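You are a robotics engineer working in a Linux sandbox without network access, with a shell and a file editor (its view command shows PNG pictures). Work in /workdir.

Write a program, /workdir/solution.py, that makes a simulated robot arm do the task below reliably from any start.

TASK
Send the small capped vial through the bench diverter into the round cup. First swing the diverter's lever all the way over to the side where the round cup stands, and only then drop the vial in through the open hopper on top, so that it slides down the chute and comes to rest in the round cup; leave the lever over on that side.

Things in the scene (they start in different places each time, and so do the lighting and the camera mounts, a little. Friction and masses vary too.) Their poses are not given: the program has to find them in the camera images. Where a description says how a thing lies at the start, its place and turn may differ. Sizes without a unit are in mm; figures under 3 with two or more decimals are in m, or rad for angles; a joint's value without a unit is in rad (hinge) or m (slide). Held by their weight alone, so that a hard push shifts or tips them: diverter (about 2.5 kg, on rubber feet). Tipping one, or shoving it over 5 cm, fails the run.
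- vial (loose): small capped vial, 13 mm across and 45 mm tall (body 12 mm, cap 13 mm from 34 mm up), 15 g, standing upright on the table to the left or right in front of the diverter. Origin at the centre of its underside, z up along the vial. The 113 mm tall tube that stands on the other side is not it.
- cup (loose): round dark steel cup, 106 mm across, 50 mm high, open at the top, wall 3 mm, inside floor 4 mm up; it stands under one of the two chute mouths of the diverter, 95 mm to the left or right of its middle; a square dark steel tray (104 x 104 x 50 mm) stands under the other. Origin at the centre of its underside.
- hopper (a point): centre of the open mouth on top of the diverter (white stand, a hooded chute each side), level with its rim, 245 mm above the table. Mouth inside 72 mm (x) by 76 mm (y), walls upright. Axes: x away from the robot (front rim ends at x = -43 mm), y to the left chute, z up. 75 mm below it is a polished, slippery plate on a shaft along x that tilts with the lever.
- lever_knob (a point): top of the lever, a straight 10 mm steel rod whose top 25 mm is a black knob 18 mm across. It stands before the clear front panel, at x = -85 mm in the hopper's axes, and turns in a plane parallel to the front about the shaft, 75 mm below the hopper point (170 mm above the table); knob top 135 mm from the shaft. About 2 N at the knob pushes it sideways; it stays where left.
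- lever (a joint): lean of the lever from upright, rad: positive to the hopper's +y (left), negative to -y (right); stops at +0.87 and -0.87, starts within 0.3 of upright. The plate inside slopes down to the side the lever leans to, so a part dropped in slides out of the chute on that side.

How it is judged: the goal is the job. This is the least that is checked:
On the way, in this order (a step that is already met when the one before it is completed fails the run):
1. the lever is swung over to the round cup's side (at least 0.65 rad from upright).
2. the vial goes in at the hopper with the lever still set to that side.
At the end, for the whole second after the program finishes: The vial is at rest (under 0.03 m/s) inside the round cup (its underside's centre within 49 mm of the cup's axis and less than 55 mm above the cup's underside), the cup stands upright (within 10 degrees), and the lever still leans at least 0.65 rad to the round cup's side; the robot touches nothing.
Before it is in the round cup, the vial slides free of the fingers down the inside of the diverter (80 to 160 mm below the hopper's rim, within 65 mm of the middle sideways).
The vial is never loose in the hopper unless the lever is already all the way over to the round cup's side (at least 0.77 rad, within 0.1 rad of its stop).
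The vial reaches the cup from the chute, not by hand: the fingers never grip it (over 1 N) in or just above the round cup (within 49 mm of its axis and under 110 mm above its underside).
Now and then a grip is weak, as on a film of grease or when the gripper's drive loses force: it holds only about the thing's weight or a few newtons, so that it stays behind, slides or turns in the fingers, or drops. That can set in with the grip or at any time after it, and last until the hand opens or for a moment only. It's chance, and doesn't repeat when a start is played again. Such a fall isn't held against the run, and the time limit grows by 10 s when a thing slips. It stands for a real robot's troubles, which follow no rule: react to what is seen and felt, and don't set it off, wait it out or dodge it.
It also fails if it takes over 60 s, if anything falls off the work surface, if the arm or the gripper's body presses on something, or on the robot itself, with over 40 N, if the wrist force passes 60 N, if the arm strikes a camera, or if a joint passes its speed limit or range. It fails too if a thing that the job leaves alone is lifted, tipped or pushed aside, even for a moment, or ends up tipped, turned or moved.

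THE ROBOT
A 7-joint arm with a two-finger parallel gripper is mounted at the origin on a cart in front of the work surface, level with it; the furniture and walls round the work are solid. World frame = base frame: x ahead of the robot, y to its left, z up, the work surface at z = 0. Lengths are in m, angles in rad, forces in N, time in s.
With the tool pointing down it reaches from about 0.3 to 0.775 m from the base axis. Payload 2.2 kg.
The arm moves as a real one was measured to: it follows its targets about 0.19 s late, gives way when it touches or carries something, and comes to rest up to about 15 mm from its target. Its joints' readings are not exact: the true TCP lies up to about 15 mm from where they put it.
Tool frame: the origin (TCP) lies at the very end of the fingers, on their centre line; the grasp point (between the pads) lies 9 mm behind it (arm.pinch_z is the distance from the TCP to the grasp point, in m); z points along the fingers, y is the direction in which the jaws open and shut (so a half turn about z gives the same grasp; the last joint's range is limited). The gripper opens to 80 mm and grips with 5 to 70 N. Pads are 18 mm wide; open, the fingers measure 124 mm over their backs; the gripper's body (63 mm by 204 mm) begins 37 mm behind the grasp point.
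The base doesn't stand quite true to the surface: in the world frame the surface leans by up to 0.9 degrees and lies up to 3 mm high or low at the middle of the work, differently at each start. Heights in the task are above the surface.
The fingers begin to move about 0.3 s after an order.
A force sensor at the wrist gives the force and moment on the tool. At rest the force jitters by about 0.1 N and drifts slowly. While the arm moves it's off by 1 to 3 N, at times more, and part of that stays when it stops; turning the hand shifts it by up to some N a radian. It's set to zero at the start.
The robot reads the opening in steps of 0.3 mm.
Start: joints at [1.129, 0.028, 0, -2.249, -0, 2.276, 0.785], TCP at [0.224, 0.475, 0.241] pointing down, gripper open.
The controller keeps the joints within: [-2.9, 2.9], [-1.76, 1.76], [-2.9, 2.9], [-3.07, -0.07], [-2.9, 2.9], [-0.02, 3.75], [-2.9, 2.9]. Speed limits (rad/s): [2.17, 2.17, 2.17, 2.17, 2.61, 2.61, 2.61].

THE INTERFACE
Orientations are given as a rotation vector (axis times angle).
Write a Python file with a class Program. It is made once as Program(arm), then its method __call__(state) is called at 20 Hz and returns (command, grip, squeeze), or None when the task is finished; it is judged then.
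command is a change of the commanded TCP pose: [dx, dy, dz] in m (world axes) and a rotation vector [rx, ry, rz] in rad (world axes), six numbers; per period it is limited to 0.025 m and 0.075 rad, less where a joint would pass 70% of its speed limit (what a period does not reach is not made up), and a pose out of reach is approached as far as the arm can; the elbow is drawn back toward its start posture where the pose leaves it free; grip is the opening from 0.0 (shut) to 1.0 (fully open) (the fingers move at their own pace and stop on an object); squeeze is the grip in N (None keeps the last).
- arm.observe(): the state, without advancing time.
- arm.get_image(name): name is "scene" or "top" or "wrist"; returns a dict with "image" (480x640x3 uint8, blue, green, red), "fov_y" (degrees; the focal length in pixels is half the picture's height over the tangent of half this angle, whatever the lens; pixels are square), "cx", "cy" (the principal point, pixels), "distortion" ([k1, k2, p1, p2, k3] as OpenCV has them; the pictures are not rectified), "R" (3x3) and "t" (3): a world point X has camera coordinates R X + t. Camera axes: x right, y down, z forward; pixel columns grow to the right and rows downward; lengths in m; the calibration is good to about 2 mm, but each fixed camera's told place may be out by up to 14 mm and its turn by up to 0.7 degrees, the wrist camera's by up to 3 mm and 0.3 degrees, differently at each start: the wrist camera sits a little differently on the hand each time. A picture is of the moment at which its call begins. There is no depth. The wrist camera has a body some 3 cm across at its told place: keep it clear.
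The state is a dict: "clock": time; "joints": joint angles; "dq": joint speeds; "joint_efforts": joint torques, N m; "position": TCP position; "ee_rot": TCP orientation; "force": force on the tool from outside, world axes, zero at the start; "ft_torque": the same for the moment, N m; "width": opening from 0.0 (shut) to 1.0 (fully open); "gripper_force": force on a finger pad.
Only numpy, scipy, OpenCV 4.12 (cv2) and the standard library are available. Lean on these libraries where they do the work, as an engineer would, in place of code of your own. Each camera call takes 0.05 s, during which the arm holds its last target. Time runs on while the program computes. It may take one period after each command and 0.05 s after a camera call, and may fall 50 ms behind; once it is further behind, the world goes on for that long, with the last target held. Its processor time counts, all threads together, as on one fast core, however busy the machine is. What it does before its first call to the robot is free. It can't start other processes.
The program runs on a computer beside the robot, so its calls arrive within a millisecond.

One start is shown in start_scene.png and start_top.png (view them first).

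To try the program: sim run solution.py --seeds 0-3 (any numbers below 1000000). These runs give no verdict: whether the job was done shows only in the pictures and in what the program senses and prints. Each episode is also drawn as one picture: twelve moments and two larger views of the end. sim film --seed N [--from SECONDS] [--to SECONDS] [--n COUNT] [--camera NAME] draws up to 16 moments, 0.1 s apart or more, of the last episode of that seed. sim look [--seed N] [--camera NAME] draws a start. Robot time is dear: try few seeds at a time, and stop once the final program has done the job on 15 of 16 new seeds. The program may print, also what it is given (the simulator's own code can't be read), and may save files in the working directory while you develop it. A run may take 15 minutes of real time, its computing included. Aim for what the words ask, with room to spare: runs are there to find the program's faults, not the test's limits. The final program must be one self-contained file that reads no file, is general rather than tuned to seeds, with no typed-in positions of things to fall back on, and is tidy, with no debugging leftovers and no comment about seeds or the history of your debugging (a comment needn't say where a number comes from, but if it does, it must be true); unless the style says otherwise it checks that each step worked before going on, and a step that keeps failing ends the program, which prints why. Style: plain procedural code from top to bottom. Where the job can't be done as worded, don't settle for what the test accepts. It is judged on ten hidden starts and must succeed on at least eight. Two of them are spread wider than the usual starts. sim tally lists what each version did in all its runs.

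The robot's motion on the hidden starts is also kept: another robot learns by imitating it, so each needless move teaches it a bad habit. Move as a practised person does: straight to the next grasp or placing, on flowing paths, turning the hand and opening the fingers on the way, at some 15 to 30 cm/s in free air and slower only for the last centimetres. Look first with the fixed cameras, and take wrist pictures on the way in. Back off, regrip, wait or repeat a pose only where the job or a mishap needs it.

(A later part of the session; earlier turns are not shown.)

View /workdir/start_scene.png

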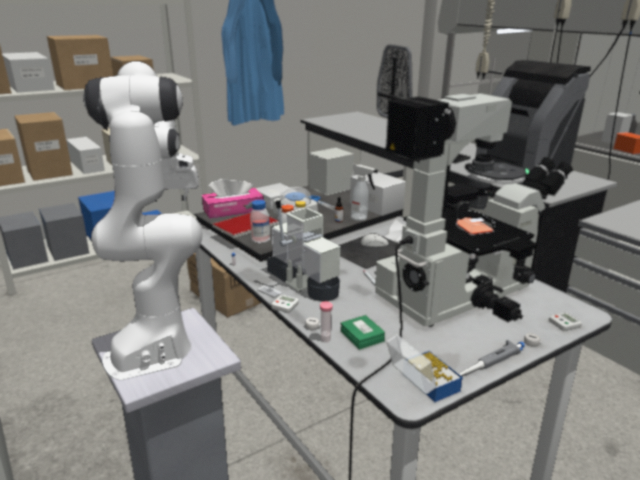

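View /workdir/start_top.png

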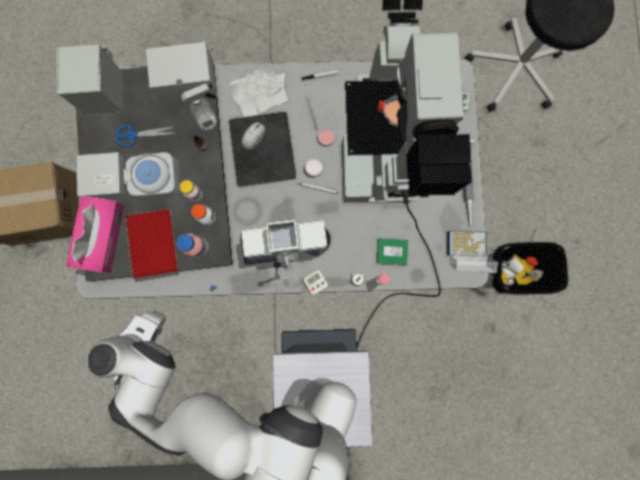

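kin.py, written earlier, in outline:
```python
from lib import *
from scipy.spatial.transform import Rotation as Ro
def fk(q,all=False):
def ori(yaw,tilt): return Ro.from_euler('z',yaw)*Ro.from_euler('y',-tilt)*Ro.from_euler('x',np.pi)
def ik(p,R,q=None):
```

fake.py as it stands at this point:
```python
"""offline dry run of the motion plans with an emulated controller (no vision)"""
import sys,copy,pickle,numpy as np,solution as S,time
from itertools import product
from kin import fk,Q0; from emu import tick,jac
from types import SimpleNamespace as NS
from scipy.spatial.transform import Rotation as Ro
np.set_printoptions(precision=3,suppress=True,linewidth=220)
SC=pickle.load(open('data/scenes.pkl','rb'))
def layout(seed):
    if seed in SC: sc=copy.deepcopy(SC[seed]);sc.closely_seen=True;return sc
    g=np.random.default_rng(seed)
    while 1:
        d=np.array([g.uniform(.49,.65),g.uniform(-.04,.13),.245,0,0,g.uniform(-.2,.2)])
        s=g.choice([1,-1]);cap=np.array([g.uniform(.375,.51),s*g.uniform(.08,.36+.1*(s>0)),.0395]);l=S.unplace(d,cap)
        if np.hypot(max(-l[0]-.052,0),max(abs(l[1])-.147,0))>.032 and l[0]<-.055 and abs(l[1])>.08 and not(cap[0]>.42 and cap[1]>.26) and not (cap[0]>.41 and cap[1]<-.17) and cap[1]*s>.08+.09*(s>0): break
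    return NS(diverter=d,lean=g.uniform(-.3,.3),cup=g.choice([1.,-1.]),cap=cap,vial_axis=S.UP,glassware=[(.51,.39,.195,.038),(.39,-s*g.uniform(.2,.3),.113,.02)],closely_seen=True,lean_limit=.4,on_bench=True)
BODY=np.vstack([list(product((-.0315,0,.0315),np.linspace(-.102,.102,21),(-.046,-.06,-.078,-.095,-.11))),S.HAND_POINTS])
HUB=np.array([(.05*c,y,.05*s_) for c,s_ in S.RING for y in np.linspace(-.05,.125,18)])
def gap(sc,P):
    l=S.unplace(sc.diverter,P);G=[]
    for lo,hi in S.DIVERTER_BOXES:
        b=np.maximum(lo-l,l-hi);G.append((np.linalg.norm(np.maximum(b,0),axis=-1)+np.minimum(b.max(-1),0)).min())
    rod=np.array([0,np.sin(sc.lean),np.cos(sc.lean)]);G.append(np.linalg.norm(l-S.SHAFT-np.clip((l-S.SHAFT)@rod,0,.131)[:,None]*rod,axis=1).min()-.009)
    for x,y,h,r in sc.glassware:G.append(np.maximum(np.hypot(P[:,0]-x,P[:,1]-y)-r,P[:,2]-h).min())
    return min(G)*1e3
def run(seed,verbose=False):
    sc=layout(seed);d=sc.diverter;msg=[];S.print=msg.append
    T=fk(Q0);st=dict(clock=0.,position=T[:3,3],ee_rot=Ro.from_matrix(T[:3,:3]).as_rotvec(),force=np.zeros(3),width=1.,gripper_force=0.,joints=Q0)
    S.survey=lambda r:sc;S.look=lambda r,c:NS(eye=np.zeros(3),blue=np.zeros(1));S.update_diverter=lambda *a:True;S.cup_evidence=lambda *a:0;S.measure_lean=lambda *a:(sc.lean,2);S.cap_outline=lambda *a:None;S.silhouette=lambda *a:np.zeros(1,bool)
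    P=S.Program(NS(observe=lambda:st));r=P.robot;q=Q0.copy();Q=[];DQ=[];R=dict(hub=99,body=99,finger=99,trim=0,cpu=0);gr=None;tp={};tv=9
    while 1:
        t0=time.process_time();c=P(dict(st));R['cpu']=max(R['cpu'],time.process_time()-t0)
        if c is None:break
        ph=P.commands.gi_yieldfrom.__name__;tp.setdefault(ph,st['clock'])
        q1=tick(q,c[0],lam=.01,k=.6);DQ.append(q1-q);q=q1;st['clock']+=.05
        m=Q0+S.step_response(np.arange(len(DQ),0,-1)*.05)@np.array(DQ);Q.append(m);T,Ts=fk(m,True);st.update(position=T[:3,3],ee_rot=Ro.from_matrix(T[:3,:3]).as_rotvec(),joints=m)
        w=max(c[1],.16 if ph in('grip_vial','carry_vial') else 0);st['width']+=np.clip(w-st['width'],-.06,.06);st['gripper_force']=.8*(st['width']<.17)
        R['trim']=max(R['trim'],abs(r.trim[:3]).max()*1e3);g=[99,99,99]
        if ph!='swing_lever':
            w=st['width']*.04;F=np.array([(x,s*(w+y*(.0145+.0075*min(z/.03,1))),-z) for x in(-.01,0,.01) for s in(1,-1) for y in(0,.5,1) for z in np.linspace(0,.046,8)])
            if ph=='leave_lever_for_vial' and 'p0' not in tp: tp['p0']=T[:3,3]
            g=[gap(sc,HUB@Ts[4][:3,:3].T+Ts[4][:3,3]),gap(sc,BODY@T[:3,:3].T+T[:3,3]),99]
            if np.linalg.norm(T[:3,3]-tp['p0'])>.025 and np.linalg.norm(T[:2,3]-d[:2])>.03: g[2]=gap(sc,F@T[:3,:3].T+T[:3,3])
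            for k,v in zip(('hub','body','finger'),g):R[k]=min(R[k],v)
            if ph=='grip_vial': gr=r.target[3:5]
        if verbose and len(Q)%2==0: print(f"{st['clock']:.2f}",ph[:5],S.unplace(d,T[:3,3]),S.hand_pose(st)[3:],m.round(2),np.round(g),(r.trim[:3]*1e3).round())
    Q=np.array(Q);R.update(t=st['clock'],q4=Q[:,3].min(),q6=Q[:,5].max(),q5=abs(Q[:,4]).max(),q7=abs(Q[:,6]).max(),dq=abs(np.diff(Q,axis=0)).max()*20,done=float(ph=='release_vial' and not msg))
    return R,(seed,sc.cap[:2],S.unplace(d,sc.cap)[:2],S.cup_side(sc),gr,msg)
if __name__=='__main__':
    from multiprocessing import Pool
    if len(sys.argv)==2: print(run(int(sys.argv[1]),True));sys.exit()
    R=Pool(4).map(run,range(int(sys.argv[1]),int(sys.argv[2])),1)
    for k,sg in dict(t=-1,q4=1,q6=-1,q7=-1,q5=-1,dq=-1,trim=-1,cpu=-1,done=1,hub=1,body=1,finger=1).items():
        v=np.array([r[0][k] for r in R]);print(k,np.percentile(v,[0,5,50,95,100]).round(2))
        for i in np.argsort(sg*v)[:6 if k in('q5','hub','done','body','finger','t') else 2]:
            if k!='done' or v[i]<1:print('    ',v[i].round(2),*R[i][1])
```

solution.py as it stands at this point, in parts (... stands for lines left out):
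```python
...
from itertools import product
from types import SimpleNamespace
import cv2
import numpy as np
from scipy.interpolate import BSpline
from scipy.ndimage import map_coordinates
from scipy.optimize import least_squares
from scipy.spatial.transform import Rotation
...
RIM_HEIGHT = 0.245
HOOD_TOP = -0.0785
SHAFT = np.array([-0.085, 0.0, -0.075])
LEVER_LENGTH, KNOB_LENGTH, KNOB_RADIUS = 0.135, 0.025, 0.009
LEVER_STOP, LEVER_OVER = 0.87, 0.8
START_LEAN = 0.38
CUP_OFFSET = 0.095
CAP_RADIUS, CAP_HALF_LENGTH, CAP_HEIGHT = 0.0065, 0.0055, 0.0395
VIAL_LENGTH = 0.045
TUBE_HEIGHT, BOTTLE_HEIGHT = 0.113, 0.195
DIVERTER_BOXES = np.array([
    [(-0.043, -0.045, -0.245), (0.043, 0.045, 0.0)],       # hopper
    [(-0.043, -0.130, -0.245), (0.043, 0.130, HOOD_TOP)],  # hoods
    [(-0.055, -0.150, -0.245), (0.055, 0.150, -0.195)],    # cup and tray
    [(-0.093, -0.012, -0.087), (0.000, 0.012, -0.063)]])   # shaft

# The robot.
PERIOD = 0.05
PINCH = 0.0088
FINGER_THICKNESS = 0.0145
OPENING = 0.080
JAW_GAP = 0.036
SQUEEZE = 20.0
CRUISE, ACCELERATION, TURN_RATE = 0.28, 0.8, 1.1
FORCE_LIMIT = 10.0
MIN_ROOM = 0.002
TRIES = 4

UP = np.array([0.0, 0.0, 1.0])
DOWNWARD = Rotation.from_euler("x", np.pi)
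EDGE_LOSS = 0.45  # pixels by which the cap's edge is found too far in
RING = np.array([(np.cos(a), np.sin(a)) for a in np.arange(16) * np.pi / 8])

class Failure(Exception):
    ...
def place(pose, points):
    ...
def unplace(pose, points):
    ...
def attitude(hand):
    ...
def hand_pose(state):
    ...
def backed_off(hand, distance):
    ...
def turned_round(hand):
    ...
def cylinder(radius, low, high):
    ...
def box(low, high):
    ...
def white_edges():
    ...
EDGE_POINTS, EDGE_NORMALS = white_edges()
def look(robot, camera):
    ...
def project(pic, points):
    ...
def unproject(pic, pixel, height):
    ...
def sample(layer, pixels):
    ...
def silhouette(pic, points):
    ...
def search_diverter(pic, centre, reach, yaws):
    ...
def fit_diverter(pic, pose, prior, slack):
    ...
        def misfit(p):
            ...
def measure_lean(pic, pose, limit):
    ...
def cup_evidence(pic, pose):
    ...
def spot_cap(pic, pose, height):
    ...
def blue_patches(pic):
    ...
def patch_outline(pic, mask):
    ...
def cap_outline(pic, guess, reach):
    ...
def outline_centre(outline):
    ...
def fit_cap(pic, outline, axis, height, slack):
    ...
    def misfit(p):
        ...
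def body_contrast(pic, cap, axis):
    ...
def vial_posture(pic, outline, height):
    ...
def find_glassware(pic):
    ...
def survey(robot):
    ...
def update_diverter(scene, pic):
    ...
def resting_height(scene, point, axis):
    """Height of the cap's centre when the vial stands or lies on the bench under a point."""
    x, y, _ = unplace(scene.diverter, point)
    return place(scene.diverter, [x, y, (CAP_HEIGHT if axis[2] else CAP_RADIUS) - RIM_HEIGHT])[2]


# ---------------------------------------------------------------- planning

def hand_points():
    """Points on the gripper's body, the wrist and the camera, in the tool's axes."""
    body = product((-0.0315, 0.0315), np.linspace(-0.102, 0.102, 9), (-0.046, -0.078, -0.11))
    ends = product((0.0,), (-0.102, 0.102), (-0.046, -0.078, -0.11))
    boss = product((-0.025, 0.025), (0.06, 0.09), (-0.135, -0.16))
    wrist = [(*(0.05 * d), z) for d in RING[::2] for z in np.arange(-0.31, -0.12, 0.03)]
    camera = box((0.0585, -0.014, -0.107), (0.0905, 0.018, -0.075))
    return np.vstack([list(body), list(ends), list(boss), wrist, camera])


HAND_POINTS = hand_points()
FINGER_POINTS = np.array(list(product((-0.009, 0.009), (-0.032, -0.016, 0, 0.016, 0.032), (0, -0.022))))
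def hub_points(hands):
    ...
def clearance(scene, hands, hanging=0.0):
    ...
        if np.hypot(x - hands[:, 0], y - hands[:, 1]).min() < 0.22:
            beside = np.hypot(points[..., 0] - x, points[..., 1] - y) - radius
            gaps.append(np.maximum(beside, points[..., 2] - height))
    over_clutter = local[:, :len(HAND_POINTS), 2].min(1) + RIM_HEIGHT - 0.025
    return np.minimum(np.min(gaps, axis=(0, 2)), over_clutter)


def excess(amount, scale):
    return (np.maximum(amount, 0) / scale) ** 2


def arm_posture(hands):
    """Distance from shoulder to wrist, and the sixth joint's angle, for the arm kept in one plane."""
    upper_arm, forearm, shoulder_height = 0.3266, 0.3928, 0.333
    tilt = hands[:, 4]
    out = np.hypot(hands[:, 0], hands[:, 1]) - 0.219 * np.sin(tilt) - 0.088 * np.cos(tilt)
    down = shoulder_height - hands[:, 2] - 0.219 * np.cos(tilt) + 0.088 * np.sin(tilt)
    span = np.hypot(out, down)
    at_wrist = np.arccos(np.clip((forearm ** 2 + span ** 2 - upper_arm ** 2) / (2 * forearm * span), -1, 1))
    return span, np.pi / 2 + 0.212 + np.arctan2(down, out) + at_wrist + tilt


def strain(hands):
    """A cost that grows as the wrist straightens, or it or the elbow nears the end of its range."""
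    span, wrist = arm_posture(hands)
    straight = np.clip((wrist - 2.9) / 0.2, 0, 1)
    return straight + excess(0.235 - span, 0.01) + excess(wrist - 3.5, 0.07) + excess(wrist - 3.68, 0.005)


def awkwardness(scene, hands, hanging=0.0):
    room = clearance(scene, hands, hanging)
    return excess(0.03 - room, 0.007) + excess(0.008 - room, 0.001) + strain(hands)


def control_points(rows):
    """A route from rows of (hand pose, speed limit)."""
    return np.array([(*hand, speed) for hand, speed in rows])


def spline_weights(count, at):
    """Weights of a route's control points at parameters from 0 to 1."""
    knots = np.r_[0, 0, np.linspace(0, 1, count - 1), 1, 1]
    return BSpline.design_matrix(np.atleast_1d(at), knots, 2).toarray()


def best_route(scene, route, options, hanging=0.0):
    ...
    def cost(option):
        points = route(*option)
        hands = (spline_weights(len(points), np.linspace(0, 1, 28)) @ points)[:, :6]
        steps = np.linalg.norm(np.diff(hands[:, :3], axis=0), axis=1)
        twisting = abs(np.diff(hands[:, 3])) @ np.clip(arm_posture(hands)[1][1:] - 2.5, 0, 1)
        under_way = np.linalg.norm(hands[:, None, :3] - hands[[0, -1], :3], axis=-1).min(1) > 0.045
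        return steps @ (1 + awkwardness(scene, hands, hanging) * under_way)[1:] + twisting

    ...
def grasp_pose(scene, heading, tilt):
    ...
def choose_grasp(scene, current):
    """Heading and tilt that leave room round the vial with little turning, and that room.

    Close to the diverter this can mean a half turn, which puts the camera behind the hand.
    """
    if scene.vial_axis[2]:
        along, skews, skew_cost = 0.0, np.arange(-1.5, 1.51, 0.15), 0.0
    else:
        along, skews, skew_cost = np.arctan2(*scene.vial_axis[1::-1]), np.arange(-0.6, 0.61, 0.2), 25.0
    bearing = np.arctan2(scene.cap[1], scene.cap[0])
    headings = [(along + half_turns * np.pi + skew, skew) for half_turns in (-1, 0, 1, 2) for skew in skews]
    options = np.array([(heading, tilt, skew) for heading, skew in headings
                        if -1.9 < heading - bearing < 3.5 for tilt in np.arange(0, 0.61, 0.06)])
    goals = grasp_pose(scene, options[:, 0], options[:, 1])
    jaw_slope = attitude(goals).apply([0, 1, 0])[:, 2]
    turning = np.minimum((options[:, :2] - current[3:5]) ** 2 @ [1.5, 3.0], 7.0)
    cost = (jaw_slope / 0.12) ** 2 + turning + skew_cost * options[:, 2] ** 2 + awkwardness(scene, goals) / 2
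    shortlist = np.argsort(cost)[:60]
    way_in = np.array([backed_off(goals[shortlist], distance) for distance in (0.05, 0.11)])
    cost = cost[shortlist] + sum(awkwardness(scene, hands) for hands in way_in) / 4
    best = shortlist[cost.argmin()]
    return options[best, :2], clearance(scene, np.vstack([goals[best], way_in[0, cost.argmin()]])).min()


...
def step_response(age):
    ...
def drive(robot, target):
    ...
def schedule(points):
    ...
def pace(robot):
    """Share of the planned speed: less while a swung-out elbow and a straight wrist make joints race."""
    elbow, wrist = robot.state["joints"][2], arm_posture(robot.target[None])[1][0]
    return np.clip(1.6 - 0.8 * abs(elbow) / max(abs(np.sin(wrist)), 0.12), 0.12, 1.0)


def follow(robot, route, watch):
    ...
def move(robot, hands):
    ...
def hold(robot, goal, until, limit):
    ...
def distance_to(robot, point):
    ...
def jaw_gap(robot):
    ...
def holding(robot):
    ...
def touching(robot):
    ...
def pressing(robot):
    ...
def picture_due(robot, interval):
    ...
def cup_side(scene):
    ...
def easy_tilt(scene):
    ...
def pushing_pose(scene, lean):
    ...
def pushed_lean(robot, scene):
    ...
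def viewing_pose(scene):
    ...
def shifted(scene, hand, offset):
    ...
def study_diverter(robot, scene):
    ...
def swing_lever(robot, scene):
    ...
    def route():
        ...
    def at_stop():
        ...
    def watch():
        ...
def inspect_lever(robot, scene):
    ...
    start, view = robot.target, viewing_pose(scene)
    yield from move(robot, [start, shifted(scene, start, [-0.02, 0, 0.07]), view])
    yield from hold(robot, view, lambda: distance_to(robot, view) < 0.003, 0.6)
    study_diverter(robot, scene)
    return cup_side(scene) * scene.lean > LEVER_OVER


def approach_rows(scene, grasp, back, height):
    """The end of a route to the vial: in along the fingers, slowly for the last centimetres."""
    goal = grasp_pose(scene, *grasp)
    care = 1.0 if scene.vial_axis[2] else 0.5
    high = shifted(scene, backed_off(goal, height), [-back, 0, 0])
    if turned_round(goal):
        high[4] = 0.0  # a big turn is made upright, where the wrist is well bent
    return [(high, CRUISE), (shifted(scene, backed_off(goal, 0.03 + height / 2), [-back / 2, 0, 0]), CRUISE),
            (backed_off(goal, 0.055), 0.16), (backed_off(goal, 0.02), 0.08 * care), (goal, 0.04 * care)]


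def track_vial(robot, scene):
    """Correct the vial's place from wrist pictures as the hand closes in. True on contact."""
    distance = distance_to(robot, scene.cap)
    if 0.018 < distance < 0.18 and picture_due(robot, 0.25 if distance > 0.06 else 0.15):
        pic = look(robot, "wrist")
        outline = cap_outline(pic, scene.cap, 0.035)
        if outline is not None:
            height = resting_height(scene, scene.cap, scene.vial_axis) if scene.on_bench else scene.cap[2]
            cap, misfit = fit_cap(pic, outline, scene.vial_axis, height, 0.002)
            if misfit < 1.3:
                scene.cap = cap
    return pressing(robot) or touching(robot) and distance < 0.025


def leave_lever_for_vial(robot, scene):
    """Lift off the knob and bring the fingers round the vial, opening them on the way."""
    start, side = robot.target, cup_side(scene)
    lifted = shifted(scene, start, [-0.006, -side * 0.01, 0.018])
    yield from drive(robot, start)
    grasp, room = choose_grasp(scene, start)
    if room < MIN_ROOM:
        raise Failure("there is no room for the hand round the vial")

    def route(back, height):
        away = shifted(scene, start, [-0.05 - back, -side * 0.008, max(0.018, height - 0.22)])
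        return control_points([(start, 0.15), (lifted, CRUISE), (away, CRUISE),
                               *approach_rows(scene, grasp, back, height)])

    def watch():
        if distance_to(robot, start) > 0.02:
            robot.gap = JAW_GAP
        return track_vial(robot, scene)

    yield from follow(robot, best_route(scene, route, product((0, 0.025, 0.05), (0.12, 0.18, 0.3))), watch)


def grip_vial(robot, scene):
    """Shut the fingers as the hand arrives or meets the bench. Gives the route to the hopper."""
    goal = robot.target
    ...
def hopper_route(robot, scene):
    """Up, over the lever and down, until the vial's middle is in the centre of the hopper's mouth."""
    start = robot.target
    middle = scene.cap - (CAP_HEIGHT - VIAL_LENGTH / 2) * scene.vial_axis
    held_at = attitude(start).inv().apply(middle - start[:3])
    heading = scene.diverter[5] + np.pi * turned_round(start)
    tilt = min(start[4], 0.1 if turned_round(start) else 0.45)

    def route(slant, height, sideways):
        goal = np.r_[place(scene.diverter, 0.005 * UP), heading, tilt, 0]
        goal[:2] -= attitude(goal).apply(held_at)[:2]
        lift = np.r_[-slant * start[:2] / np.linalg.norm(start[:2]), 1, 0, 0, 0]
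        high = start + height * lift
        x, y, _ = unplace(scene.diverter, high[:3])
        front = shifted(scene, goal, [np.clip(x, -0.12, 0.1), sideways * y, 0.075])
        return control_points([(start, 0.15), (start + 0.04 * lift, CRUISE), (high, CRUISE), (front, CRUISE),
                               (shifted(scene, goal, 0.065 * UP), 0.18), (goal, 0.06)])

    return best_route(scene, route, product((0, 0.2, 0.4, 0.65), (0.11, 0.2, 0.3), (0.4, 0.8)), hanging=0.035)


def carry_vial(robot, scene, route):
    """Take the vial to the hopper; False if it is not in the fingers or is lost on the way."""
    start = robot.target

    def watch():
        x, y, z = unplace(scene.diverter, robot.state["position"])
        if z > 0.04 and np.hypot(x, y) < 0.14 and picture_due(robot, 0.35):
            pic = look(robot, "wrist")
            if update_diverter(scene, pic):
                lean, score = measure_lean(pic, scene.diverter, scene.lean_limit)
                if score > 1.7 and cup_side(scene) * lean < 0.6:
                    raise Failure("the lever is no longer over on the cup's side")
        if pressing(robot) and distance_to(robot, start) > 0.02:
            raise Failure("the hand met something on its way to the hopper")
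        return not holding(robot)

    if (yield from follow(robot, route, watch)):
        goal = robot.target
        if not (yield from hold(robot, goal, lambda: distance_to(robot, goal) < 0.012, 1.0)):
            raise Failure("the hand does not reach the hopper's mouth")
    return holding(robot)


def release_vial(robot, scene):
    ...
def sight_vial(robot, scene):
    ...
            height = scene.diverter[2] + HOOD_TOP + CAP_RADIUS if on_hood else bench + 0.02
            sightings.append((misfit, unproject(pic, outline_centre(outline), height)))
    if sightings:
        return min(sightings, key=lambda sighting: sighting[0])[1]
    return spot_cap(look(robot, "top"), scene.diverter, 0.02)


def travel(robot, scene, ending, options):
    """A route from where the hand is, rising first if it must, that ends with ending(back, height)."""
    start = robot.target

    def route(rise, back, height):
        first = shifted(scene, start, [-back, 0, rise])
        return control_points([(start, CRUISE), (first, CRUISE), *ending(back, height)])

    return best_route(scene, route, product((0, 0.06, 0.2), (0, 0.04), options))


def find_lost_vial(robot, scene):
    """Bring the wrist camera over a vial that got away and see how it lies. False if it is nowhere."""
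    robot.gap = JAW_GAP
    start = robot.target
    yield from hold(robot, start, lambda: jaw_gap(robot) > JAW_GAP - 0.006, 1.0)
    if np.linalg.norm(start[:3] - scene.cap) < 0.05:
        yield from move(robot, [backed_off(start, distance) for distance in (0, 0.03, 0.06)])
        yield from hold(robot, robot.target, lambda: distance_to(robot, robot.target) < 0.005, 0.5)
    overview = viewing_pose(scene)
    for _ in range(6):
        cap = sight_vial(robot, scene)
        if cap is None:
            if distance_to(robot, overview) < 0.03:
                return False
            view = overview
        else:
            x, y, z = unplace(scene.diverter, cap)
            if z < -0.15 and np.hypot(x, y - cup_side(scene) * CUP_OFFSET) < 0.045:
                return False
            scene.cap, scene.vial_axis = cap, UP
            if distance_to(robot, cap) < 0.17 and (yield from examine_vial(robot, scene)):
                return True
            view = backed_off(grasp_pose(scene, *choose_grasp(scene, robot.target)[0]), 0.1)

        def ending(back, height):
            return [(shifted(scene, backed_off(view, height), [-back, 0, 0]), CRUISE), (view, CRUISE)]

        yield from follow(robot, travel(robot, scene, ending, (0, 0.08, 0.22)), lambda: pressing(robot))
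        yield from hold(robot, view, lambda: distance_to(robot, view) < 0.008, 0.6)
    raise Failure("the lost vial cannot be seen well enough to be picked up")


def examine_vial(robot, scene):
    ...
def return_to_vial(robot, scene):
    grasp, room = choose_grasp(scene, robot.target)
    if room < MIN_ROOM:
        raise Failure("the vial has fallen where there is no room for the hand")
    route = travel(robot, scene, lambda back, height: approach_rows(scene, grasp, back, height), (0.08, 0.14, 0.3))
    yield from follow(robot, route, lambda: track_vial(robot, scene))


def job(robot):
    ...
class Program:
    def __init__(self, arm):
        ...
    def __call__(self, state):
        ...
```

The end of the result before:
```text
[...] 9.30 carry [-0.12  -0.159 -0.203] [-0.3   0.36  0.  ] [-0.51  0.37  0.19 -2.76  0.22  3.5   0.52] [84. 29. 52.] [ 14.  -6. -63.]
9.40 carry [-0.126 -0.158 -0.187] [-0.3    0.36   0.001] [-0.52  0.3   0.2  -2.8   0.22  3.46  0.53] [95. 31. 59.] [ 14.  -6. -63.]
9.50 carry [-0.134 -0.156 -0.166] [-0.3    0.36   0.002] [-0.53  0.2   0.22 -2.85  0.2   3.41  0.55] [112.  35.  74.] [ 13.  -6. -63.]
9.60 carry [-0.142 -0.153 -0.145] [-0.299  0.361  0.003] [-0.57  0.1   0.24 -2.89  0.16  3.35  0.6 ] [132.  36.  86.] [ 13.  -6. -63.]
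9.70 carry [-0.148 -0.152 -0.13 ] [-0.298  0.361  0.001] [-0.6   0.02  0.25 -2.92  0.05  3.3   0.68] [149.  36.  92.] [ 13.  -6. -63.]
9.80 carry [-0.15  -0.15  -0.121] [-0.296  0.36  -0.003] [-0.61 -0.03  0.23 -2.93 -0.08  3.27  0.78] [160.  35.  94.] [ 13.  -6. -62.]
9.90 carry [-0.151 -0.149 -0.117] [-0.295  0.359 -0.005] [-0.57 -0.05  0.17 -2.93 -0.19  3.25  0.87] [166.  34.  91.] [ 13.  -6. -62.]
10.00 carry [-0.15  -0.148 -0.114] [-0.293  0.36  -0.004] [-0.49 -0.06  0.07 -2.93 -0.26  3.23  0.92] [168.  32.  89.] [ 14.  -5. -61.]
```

```bash
cd /workdir && cp solution.py old2.py && python3 - <<'E'
s=open('solution.py').read()
a=s.index('def hand_points():');b=s.index('def excess(')
s=s[:a]+'''def box_gap(points, low, high):
    """Distance of points from a box; negative inside it."""
    beyond = np.maximum(low - points, points - high)
    return np.linalg.norm(np.maximum(beyond, 0), axis=-1) + np.minimum(beyond.max(-1), 0)


def cylinder_gap(radial, axial):
    """Distance from a cylinder of points that lie so far beyond its side and its ends."""
    return np.hypot(np.maximum(radial, 0), np.maximum(axial, 0)) + np.minimum(np.maximum(radial, axial), 0)


HAND_POINTS = np.vstack([box(low, high) for low, high in HAND_BOXES]
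                        + [list(product((-0.0315, 0.0315), np.linspace(-0.08, 0.08, 9), (-0.046, -0.11)))])


def prominences(scene):
    """Centres and radii of balls for what sticks out: the lever, the diverter's corners, glassware."""
    rod = SHAFT + np.outer(np.linspace(0.04, LEVER_LENGTH - 0.004, 7), [0, np.sin(scene.lean), np.cos(scene.lean)])
    corners = np.vstack([box(low, high)[1::2] for low, high in DIVERTER_BOXES])
    balls = [(*point, KNOB_RADIUS) for point in place(scene.diverter, rod)]
    balls += [(*point, 0.0) for point in place(scene.diverter, corners)]
    balls += [(x, y, z, radius) for x, y, height, radius in scene.glassware
              if np.hypot(x - scene.cap[0], y - scene.cap[1]) < 0.3 for z in np.linspace(0.04, height - radius / 2, 5)]
    return np.array(balls)[:, :3], np.array(balls)[:, 3]


def clearance(scene, hands, hanging=0.0):
    """For each hand pose, the gap between the things and the hand, its wrist and what hangs from it."""
    turns, tips = attitude(hands).as_matrix(), hands[:, None, :3]
    points = np.concatenate([HAND_POINTS @ turns.transpose(0, 2, 1) + tips, tips - hanging * UP], axis=1)
    local = unplace(scene.diverter, points)
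    to_diverter = np.min([box_gap(local, low, high) for low, high in DIVERTER_BOXES], axis=(0, 2))
    to_clutter = local[:, 8:-1, 2].min(1) + RIM_HEIGHT - CLUTTER_HEIGHT

    centres, radii = prominences(scene)
    seen = (centres - tips) @ turns
    gaps = [box_gap(seen, low, high) for low, high in HAND_BOXES]
    gaps.append(cylinder_gap(np.hypot(seen[..., 0], seen[..., 1]) - WRIST_RADIUS, abs(seen[..., 2] + 0.21) - 0.1))
    gaps.append(np.linalg.norm(centres - tips + hanging * UP, axis=-1))
    # The hub of the sixth joint lies behind the wrist. It bulges to the left, and that end may swing forward.
    arm_plane = Rotation.from_euler("ZY", np.c_[np.arctan2(hands[:, 1], hands[:, 0]), -hands[:, 4]]).as_matrix()
    x, y, z = np.moveaxis((centres - tips) @ arm_plane - [-HUB_BEHIND, 0, HUB_ABOVE], -1, 0)
    x = x - np.clip(x, 0, 0.25 * np.maximum(y, 0))
    gaps.append(cylinder_gap(np.hypot(x, z) - WRIST_RADIUS, abs(y - 0.037) - 0.093))
    return np.min([to_diverter, to_clutter, (np.min(gaps, axis=0) - radii).min(1)], axis=0)


'''+s[b:]
a=s.index('def arm_posture(');b=s.index('def awkwardness(')
s=s[:a]+'''def arm_posture(hands):
    """Angles of the shoulder, the elbow and the sixth joint, for the arm kept in one plane."""
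    upper_arm, forearm, shoulder_height = 0.3266, 0.3928, 0.333
    upper_arm_offset, forearm_offset = 0.2554, 0.2116
    tilt = hands[:, 4]
    out = np.hypot(hands[:, 0], hands[:, 1]) - HUB_ABOVE * np.sin(tilt) - HUB_BEHIND * np.cos(tilt)
    down = shoulder_height - hands[:, 2] - HUB_ABOVE * np.cos(tilt) + HUB_BEHIND * np.sin(tilt)
    span = np.hypot(out, down)
    at_shoulder, at_wrist = (np.arccos(np.clip((near ** 2 + span ** 2 - far ** 2) / (2 * near * span), -1, 1))
                             for near, far in ((upper_arm, forearm), (forearm, upper_arm)))
    shoulder = np.pi / 2 + np.arctan2(down, out) - at_shoulder - upper_arm_offset
    elbow = -at_shoulder - at_wrist - upper_arm_offset - forearm_offset
    return shoulder, elbow, shoulder - elbow + tilt


def singular_distance(hands):
    """How far, in joint angle, the arm is from having its upper arm upright and its wrist straight."""
    shoulder, _, wrist = arm_posture(hands)
    return np.hypot(shoulder, wrist - STRAIGHT_WRIST)


def strain(hands):
    """A cost that grows near that singular posture, and near the ends of the elbow's and wrist's ranges."""
    _, elbow, wrist = arm_posture(hands)
    return (excess(0.36 - singular_distance(hands), 0.04) + excess(-2.92 - elbow, 0.03)
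            + excess(wrist - 3.5, 0.07) + excess(wrist - 3.68, 0.005))


'''+s[b:]
s=s.replace("np.clip(arm_posture(hands)[1][1:] - 2.5, 0, 1)","np.clip(arm_posture(hands)[2][1:] - 2.5, 0, 1)")
s=s.replace("np.linspace(0, 1, 28)","np.linspace(0, 1, 36)").replace("axis=-1).min(1) > 0.045","axis=-1).min(1) > 0.025")
s=s.replace('''    cost = (jaw_slope / 0.12) ** 2 + turning + skew_cost * options[:, 2] ** 2 + awkwardness(scene, goals) / 2
    shortlist = np.argsort(cost)[:60]
    way_in = np.array([backed_off(goals[shortlist], distance) for distance in (0.05, 0.11)])
    cost = cost[shortlist] + sum(awkwardness(scene, hands) for hands in way_in) / 4
''','''    straightening = 3 * np.clip((arm_posture(goals)[2] - 2.92) / 0.15, 0, 1)
    cost = (jaw_slope / 0.12) ** 2 + turning + straightening + skew_cost * options[:, 2] ** 2
    cost += (crowding(scene, goals) + strain(goals)) / 2
    shortlist = np.argsort(cost)[:60]
    way_in = np.array([backed_off(goals[shortlist], distance) for distance in (0.04, 0.09)])
    cost = cost[shortlist] + sum(crowding(scene, hands) for hands in way_in) / 4
''')
s=s.replace('''def awkwardness(scene, hands, hanging=0.0):
    room = clearance(scene, hands, hanging)
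    return excess(0.03 - room, 0.007) + excess(0.008 - room, 0.001) + strain(hands)
''','''def crowding(scene, hands, hanging=0.0):
    room = clearance(scene, hands, hanging)
    return excess(0.028 - room, 0.007) + excess(0.008 - room, 0.001)
''')
s=s.replace("return steps @ (1 + awkwardness(scene, hands, hanging) * under_way)[1:] + twisting","return steps @ (1 + strain(hands) + crowding(scene, hands, hanging) * under_way)[1:] + twisting")
s=s.replace('''    elbow, wrist = robot.state["joints"][2], arm_posture(robot.target[None])[1][0]
    return np.clip(1.6 - 0.8 * abs(elbow) / max(abs(np.sin(wrist)), 0.12), 0.12, 1.0)''','''    twist = np.hypot(*np.take(robot.state["joints"], [2, 4]))
    return np.clip(singular_distance(robot.target[None])[0] / (1.1 * twist + 0.01), 0.3, 1.0)''')
s=s.replace('"""Share of the planned speed: less while a swung-out elbow and a straight wrist make joints race."""','"""Share of the planned speed: less near the singular posture, where a twisted arm\'s joints race."""')
a=s.index('def approach_rows(');b=s.index('def track_vial(')
s=s[:a]+'''def lane(scene, goal, back, height, late):
    """Rows of a route in along the fingers to a grasp, from so far above it and back from the diverter.

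    If late is 1 the hand comes down upright and tilts at the end, which skirts the singular posture.
    """
    care, pivot = 1.0 if scene.vial_axis[2] else 0.5, 0.15
    rows = []
    for distance, aside, upright, speed in ((height, back, 1.0, CRUISE), (0.03 + height / 2, back / 2, 1.0, CRUISE),
                                            (0.055, 0, 0.8, 0.16), (0.02, 0, 0.2, 0.08 * care), (0, 0, 0, 0.04 * care)):
        hand = backed_off(goal, distance + pivot)
        hand[4] *= 1 - late * upright
        rows.append((shifted(scene, backed_off(hand, -pivot), [-aside, 0, 0]), speed))
    return rows


def lane_options(grasp):
    return product((0, 0.025, 0.05), (0.12, 0.18, 0.3), (0, 1) if grasp[1] > 0.1 else (0,))


'''+s[b:]
s=s.replace('''    def route(back, height):
        away''','''    def route(back, height, late):
        away''').replace('''        return control_points([(start, 0.15), (lifted, CRUISE), (away, CRUISE),
                               *approach_rows(scene, grasp, back, height)])''','''        return control_points([(start, 0.15), (lifted, CRUISE), (away, CRUISE),
                               *lane(scene, grasp_pose(scene, *grasp), back, height, late)])''').replace("product((0, 0.025, 0.05), (0.12, 0.18, 0.3))), watch)","lane_options(grasp)), watch)")
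a=s.index('    def route(slant, height, sideways):');b=s.index('def carry_vial(')
s=s[:a]+'''    def route(back, height, late):
        goal = np.r_[place(scene.diverter, 0.005 * UP), heading, tilt, 0]
        goal[:2] -= attitude(goal).apply(held_at)[:2]
        way_out = [(hand, min(3 * speed, CRUISE)) for hand, speed in reversed(lane(scene, start, back, height, late))]
        x, y, _ = unplace(scene.diverter, way_out[-1][0][:3])
        front = shifted(scene, goal, [np.clip(x, -0.12, 0.1), 0.6 * y, 0.075])
        return control_points([*way_out, (front, CRUISE), (shifted(scene, goal, 0.065 * UP), 0.18), (goal, 0.06)])

    return best_route(scene, route, lane_options(start[3:]), hanging=0.035)


'''+s[b:]
a=s.index('def travel(');b=s.index('def find_lost_vial(')
s=s[:a]+'''def travel(robot, scene, ending, options):
    """A route from where the hand is, rising first if it must, that ends with ending(back, ...)."""
    start = robot.target

    def route(rise, option):
        first = shifted(scene, start, [-option[0], 0, rise])
        return control_points([(start, CRUISE), (first, CRUISE), *ending(*option)])

    return best_route(scene, route, product((0, 0.06, 0.2), options))


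'''+s[b:]
s=s.replace("travel(robot, scene, ending, (0, 0.08, 0.22))","travel(robot, scene, ending, product((0, 0.04), (0, 0.08, 0.22)))")
s=s.replace("    route = travel(robot, scene, lambda back, height: approach_rows(scene, grasp, back, height), (0.08, 0.14, 0.3))\n","""    options = product((0, 0.04), (0.08, 0.14, 0.3), (0, 1) if grasp[1] > 0.1 else (0,))
    route = travel(robot, scene, lambda *option: lane(scene, grasp_pose(scene, *grasp), *option), options)
""")
s=s.replace("TUBE_HEIGHT, BOTTLE_HEIGHT = 0.113, 0.195\n","TUBE_HEIGHT, BOTTLE_HEIGHT, CLUTTER_HEIGHT = 0.113, 0.195, 0.025\n")
s=s.replace("MIN_ROOM = 0.002\n",'''MIN_ROOM = 0.002
''').replace("PINCH = 0.0088\n",'''PINCH = 0.0088
HAND_BOXES = np.array([  # in the tool's axes
    [(-0.010, -0.036, -0.046), (0.010, 0.036, 0.0)],        # fingers
    [(-0.0315, -0.102, -0.11), (0.0315, 0.102, -0.046)],    # body
    [(-0.025, 0.0, -0.16), (0.025, 0.09, -0.135)],          # boss on the flange
    [(0.0585, -0.014, -0.107), (0.0905, 0.018, -0.075)]])   # camera
WRIST_RADIUS, HUB_BEHIND, HUB_ABOVE = 0.05, 0.088, 0.219
STRAIGHT_WRIST = 3.22
''')
open('solution.py','w').write(s)
f=open('fake.py').read()
f=f.replace(",S.HAND_POINTS])",",[(*(.048*d),z) for d in [np.array([np.cos(a),np.sin(a)]) for a in np.arange(32)*np.pi/16] for z in np.arange(-.3,-.11,.008)],list(product((.0585,.075,.0905),(-.014,0,.018),(-.107,-.09,-.075))),list(product((-.025,0,.025),(.05,.07,.09),(-.135,-.147,-.16)))])")
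open('fake.py','w').write(f)
E
export OMP_NUM_THREADS=1 OPENBLAS_NUM_THREADS=1; python3 -c "
from kin import *;import solution as S
q=np.array([.3,.2,0,-2.7,0,3.2,1.]);T=fk(q);h=S.hand_pose(dict(position=T[:3,3],ee_rot=Ro.from_matrix(T[:3,:3]).as_rotvec()));print(S.arm_posture(h[None]))"; time python3 fake.py 100 220
```

```text
(array([0.2006]), array([-2.6998]), array([3.2004]))
t [ 9.6  10.15 10.85 12.45 15.4 ]
     15.4 210 [ 0.456 -0.122] [-0.096 -0.132] -1 [3.142 0.42 ] []
     13.8 100 [0.533 0.278] [-0.084  0.154] 1 [2.992 0.42 ] []
     13.6 212 [ 0.51  -0.153] [-0.06  -0.166] -1 [-1.942  0.42 ] []
     13.35 124 [0.496 0.232] [-0.086  0.138] 1 [3.142 0.42 ] []
     12.6 183 [ 0.408 -0.275] [-0.184 -0.416] 1 [-0.15  0.06] []
     12.5 180 [ 0.4   -0.265] [-0.172 -0.392] 1 [-0.15  0.  ] []
q4 [-2.92 -2.9  -2.75 -2.63 -2.56]
     -2.92 175 [0.368 0.402] [-0.198  0.322] -1 [-0.75  0.  ] []
     -2.92 106 [ 0.438 -0.29 ] [-0.076 -0.37 ] -1 [-0.15  0.06] []
q6 [2.7  2.76 2.88 3.55 3.64]
     3.64 192 [0.433 0.211] [-0.116  0.114] 1 [0.3  0.48] []
     3.59 188 [ 0.45  -0.083] [-0.128 -0.082] -1 [-0.15  0.42] []
q7 [0.88 0.98 1.24 2.06 3.24]
     3.24 210 [ 0.456 -0.122] [-0.096 -0.132] -1 [3.142 0.42 ] []
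     2.55 212 [ 0.51  -0.153] [-0.06  -0.166] -1 [-1.942  0.42 ] []
q5 [0.09 0.13 0.22 0.34 0.75]
     0.75 210 [ 0.456 -0.122] [-0.096 -0.132] -1 [3.142 0.42 ] []
     0.4 154 [ 0.429 -0.137] [-0.108 -0.248] -1 [-0.3   0.36] []
     0.39 110 [ 0.442 -0.112] [-0.094 -0.212] -1 [-0.   0.3] []
     0.37 150 [ 0.458 -0.146] [-0.076 -0.256] -1 [-0.3   0.36] []
     0.35 159 [ 0.396 -0.173] [-0.134 -0.184] -1 [-0.3   0.24] []
     0.35 124 [0.496 0.232] [-0.086  0.138] 1 [3.142 0.42 ] []
dq [0.64 0.68 0.86 1.64 1.74]
     1.74 188 [ 0.45  -0.083] [-0.128 -0.082] -1 [-0.15  0.42] []
     1.71 115 [0.415 0.225] [-0.126  0.114] 1 [0.45 0.42] []
trim [0.37 0.44 0.57 0.94 1.38]
     1.38 120 [ 0.435 -0.132] [-0.144 -0.132] -1 [-0.3   0.36] []
     1.18 156 [ 0.408 -0.155] [-0.118 -0.16 ] -1 [-0.3  0.3] []
cpu [0.07 0.08 0.08 0.12 0.14]
     0.14 213 [0.48  0.195] [-0.12  0.12] 1 [0.3  0.48] []
     0.13 129 [0.43  0.221] [-0.118  0.11 ] -1 [0.3  0.42] []
done [1. 1. 1. 1. 1.]
hub [21.8  31.66 95.55 99.   99.  ]
     21.8 150 [ 0.458 -0.146] [-0.076 -0.256] -1 [-0.3   0.36] []
     27.74 136 [0.43  0.271] [-0.114  0.188] 1 [-0.3  0. ] []
     28.68 182 [ 0.405 -0.128] [-0.11  -0.268] -1 [-0.  0.] []
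     28.87 194 [ 0.411 -0.192] [-0.122 -0.176] 1 [-0.  0.] []
     28.89 134 [ 0.45  -0.156] [-0.148 -0.244] -1 [-0.    0.06] []
     31.18 110 [ 0.442 -0.112] [-0.094 -0.212] -1 [-0.   0.3] []
body [ 7.01 14.48 30.31 35.52 37.92]
     7.01 212 [ 0.51  -0.153] [-0.06  -0.166] -1 [-1.942  0.42 ] []
     8.75 100 [0.533 0.278] [-0.084  0.154] 1 [2.992 0.42 ] []
     9.41 179 [0.496 0.229] [-0.09   0.106] -1 [2.692 0.18 ] []
     10.95 192 [0.433 0.211] [-0.116  0.114] 1 [0.3  0.48] []
     12.91 123 [0.441 0.274] [-0.112  0.146] -1 [0.15 0.06] []
     14.21 129 [0.43  0.221] [-0.118  0.11 ] -1 [0.3  0.42] []
finger [ 6.21 16.02 18.55 21.24 21.79]
     6.21 212 [ 0.51  -0.153] [-0.06  -0.166] -1 [-1.942  0.42 ] []
     15.21 100 [0.533 0.278] [-0.084  0.154] 1 [2.992 0.42 ] []
     15.53 179 [0.496 0.229] [-0.09   0.106] -1 [2.692 0.18 ] []
     15.53 147 [ 0.374 -0.213] [-0.142 -0.342] -1 [-0.  0.] []
     15.56 187 [ 0.403 -0.254] [-0.116 -0.388] -1 [-0.15  0.  ] []
     15.78 175 [0.368 0.402] [-0.198  0.322] -1 [-0.75  0.  ] []

real	0m28.403s
user	1m50.534s
sys	0m0.468s
```

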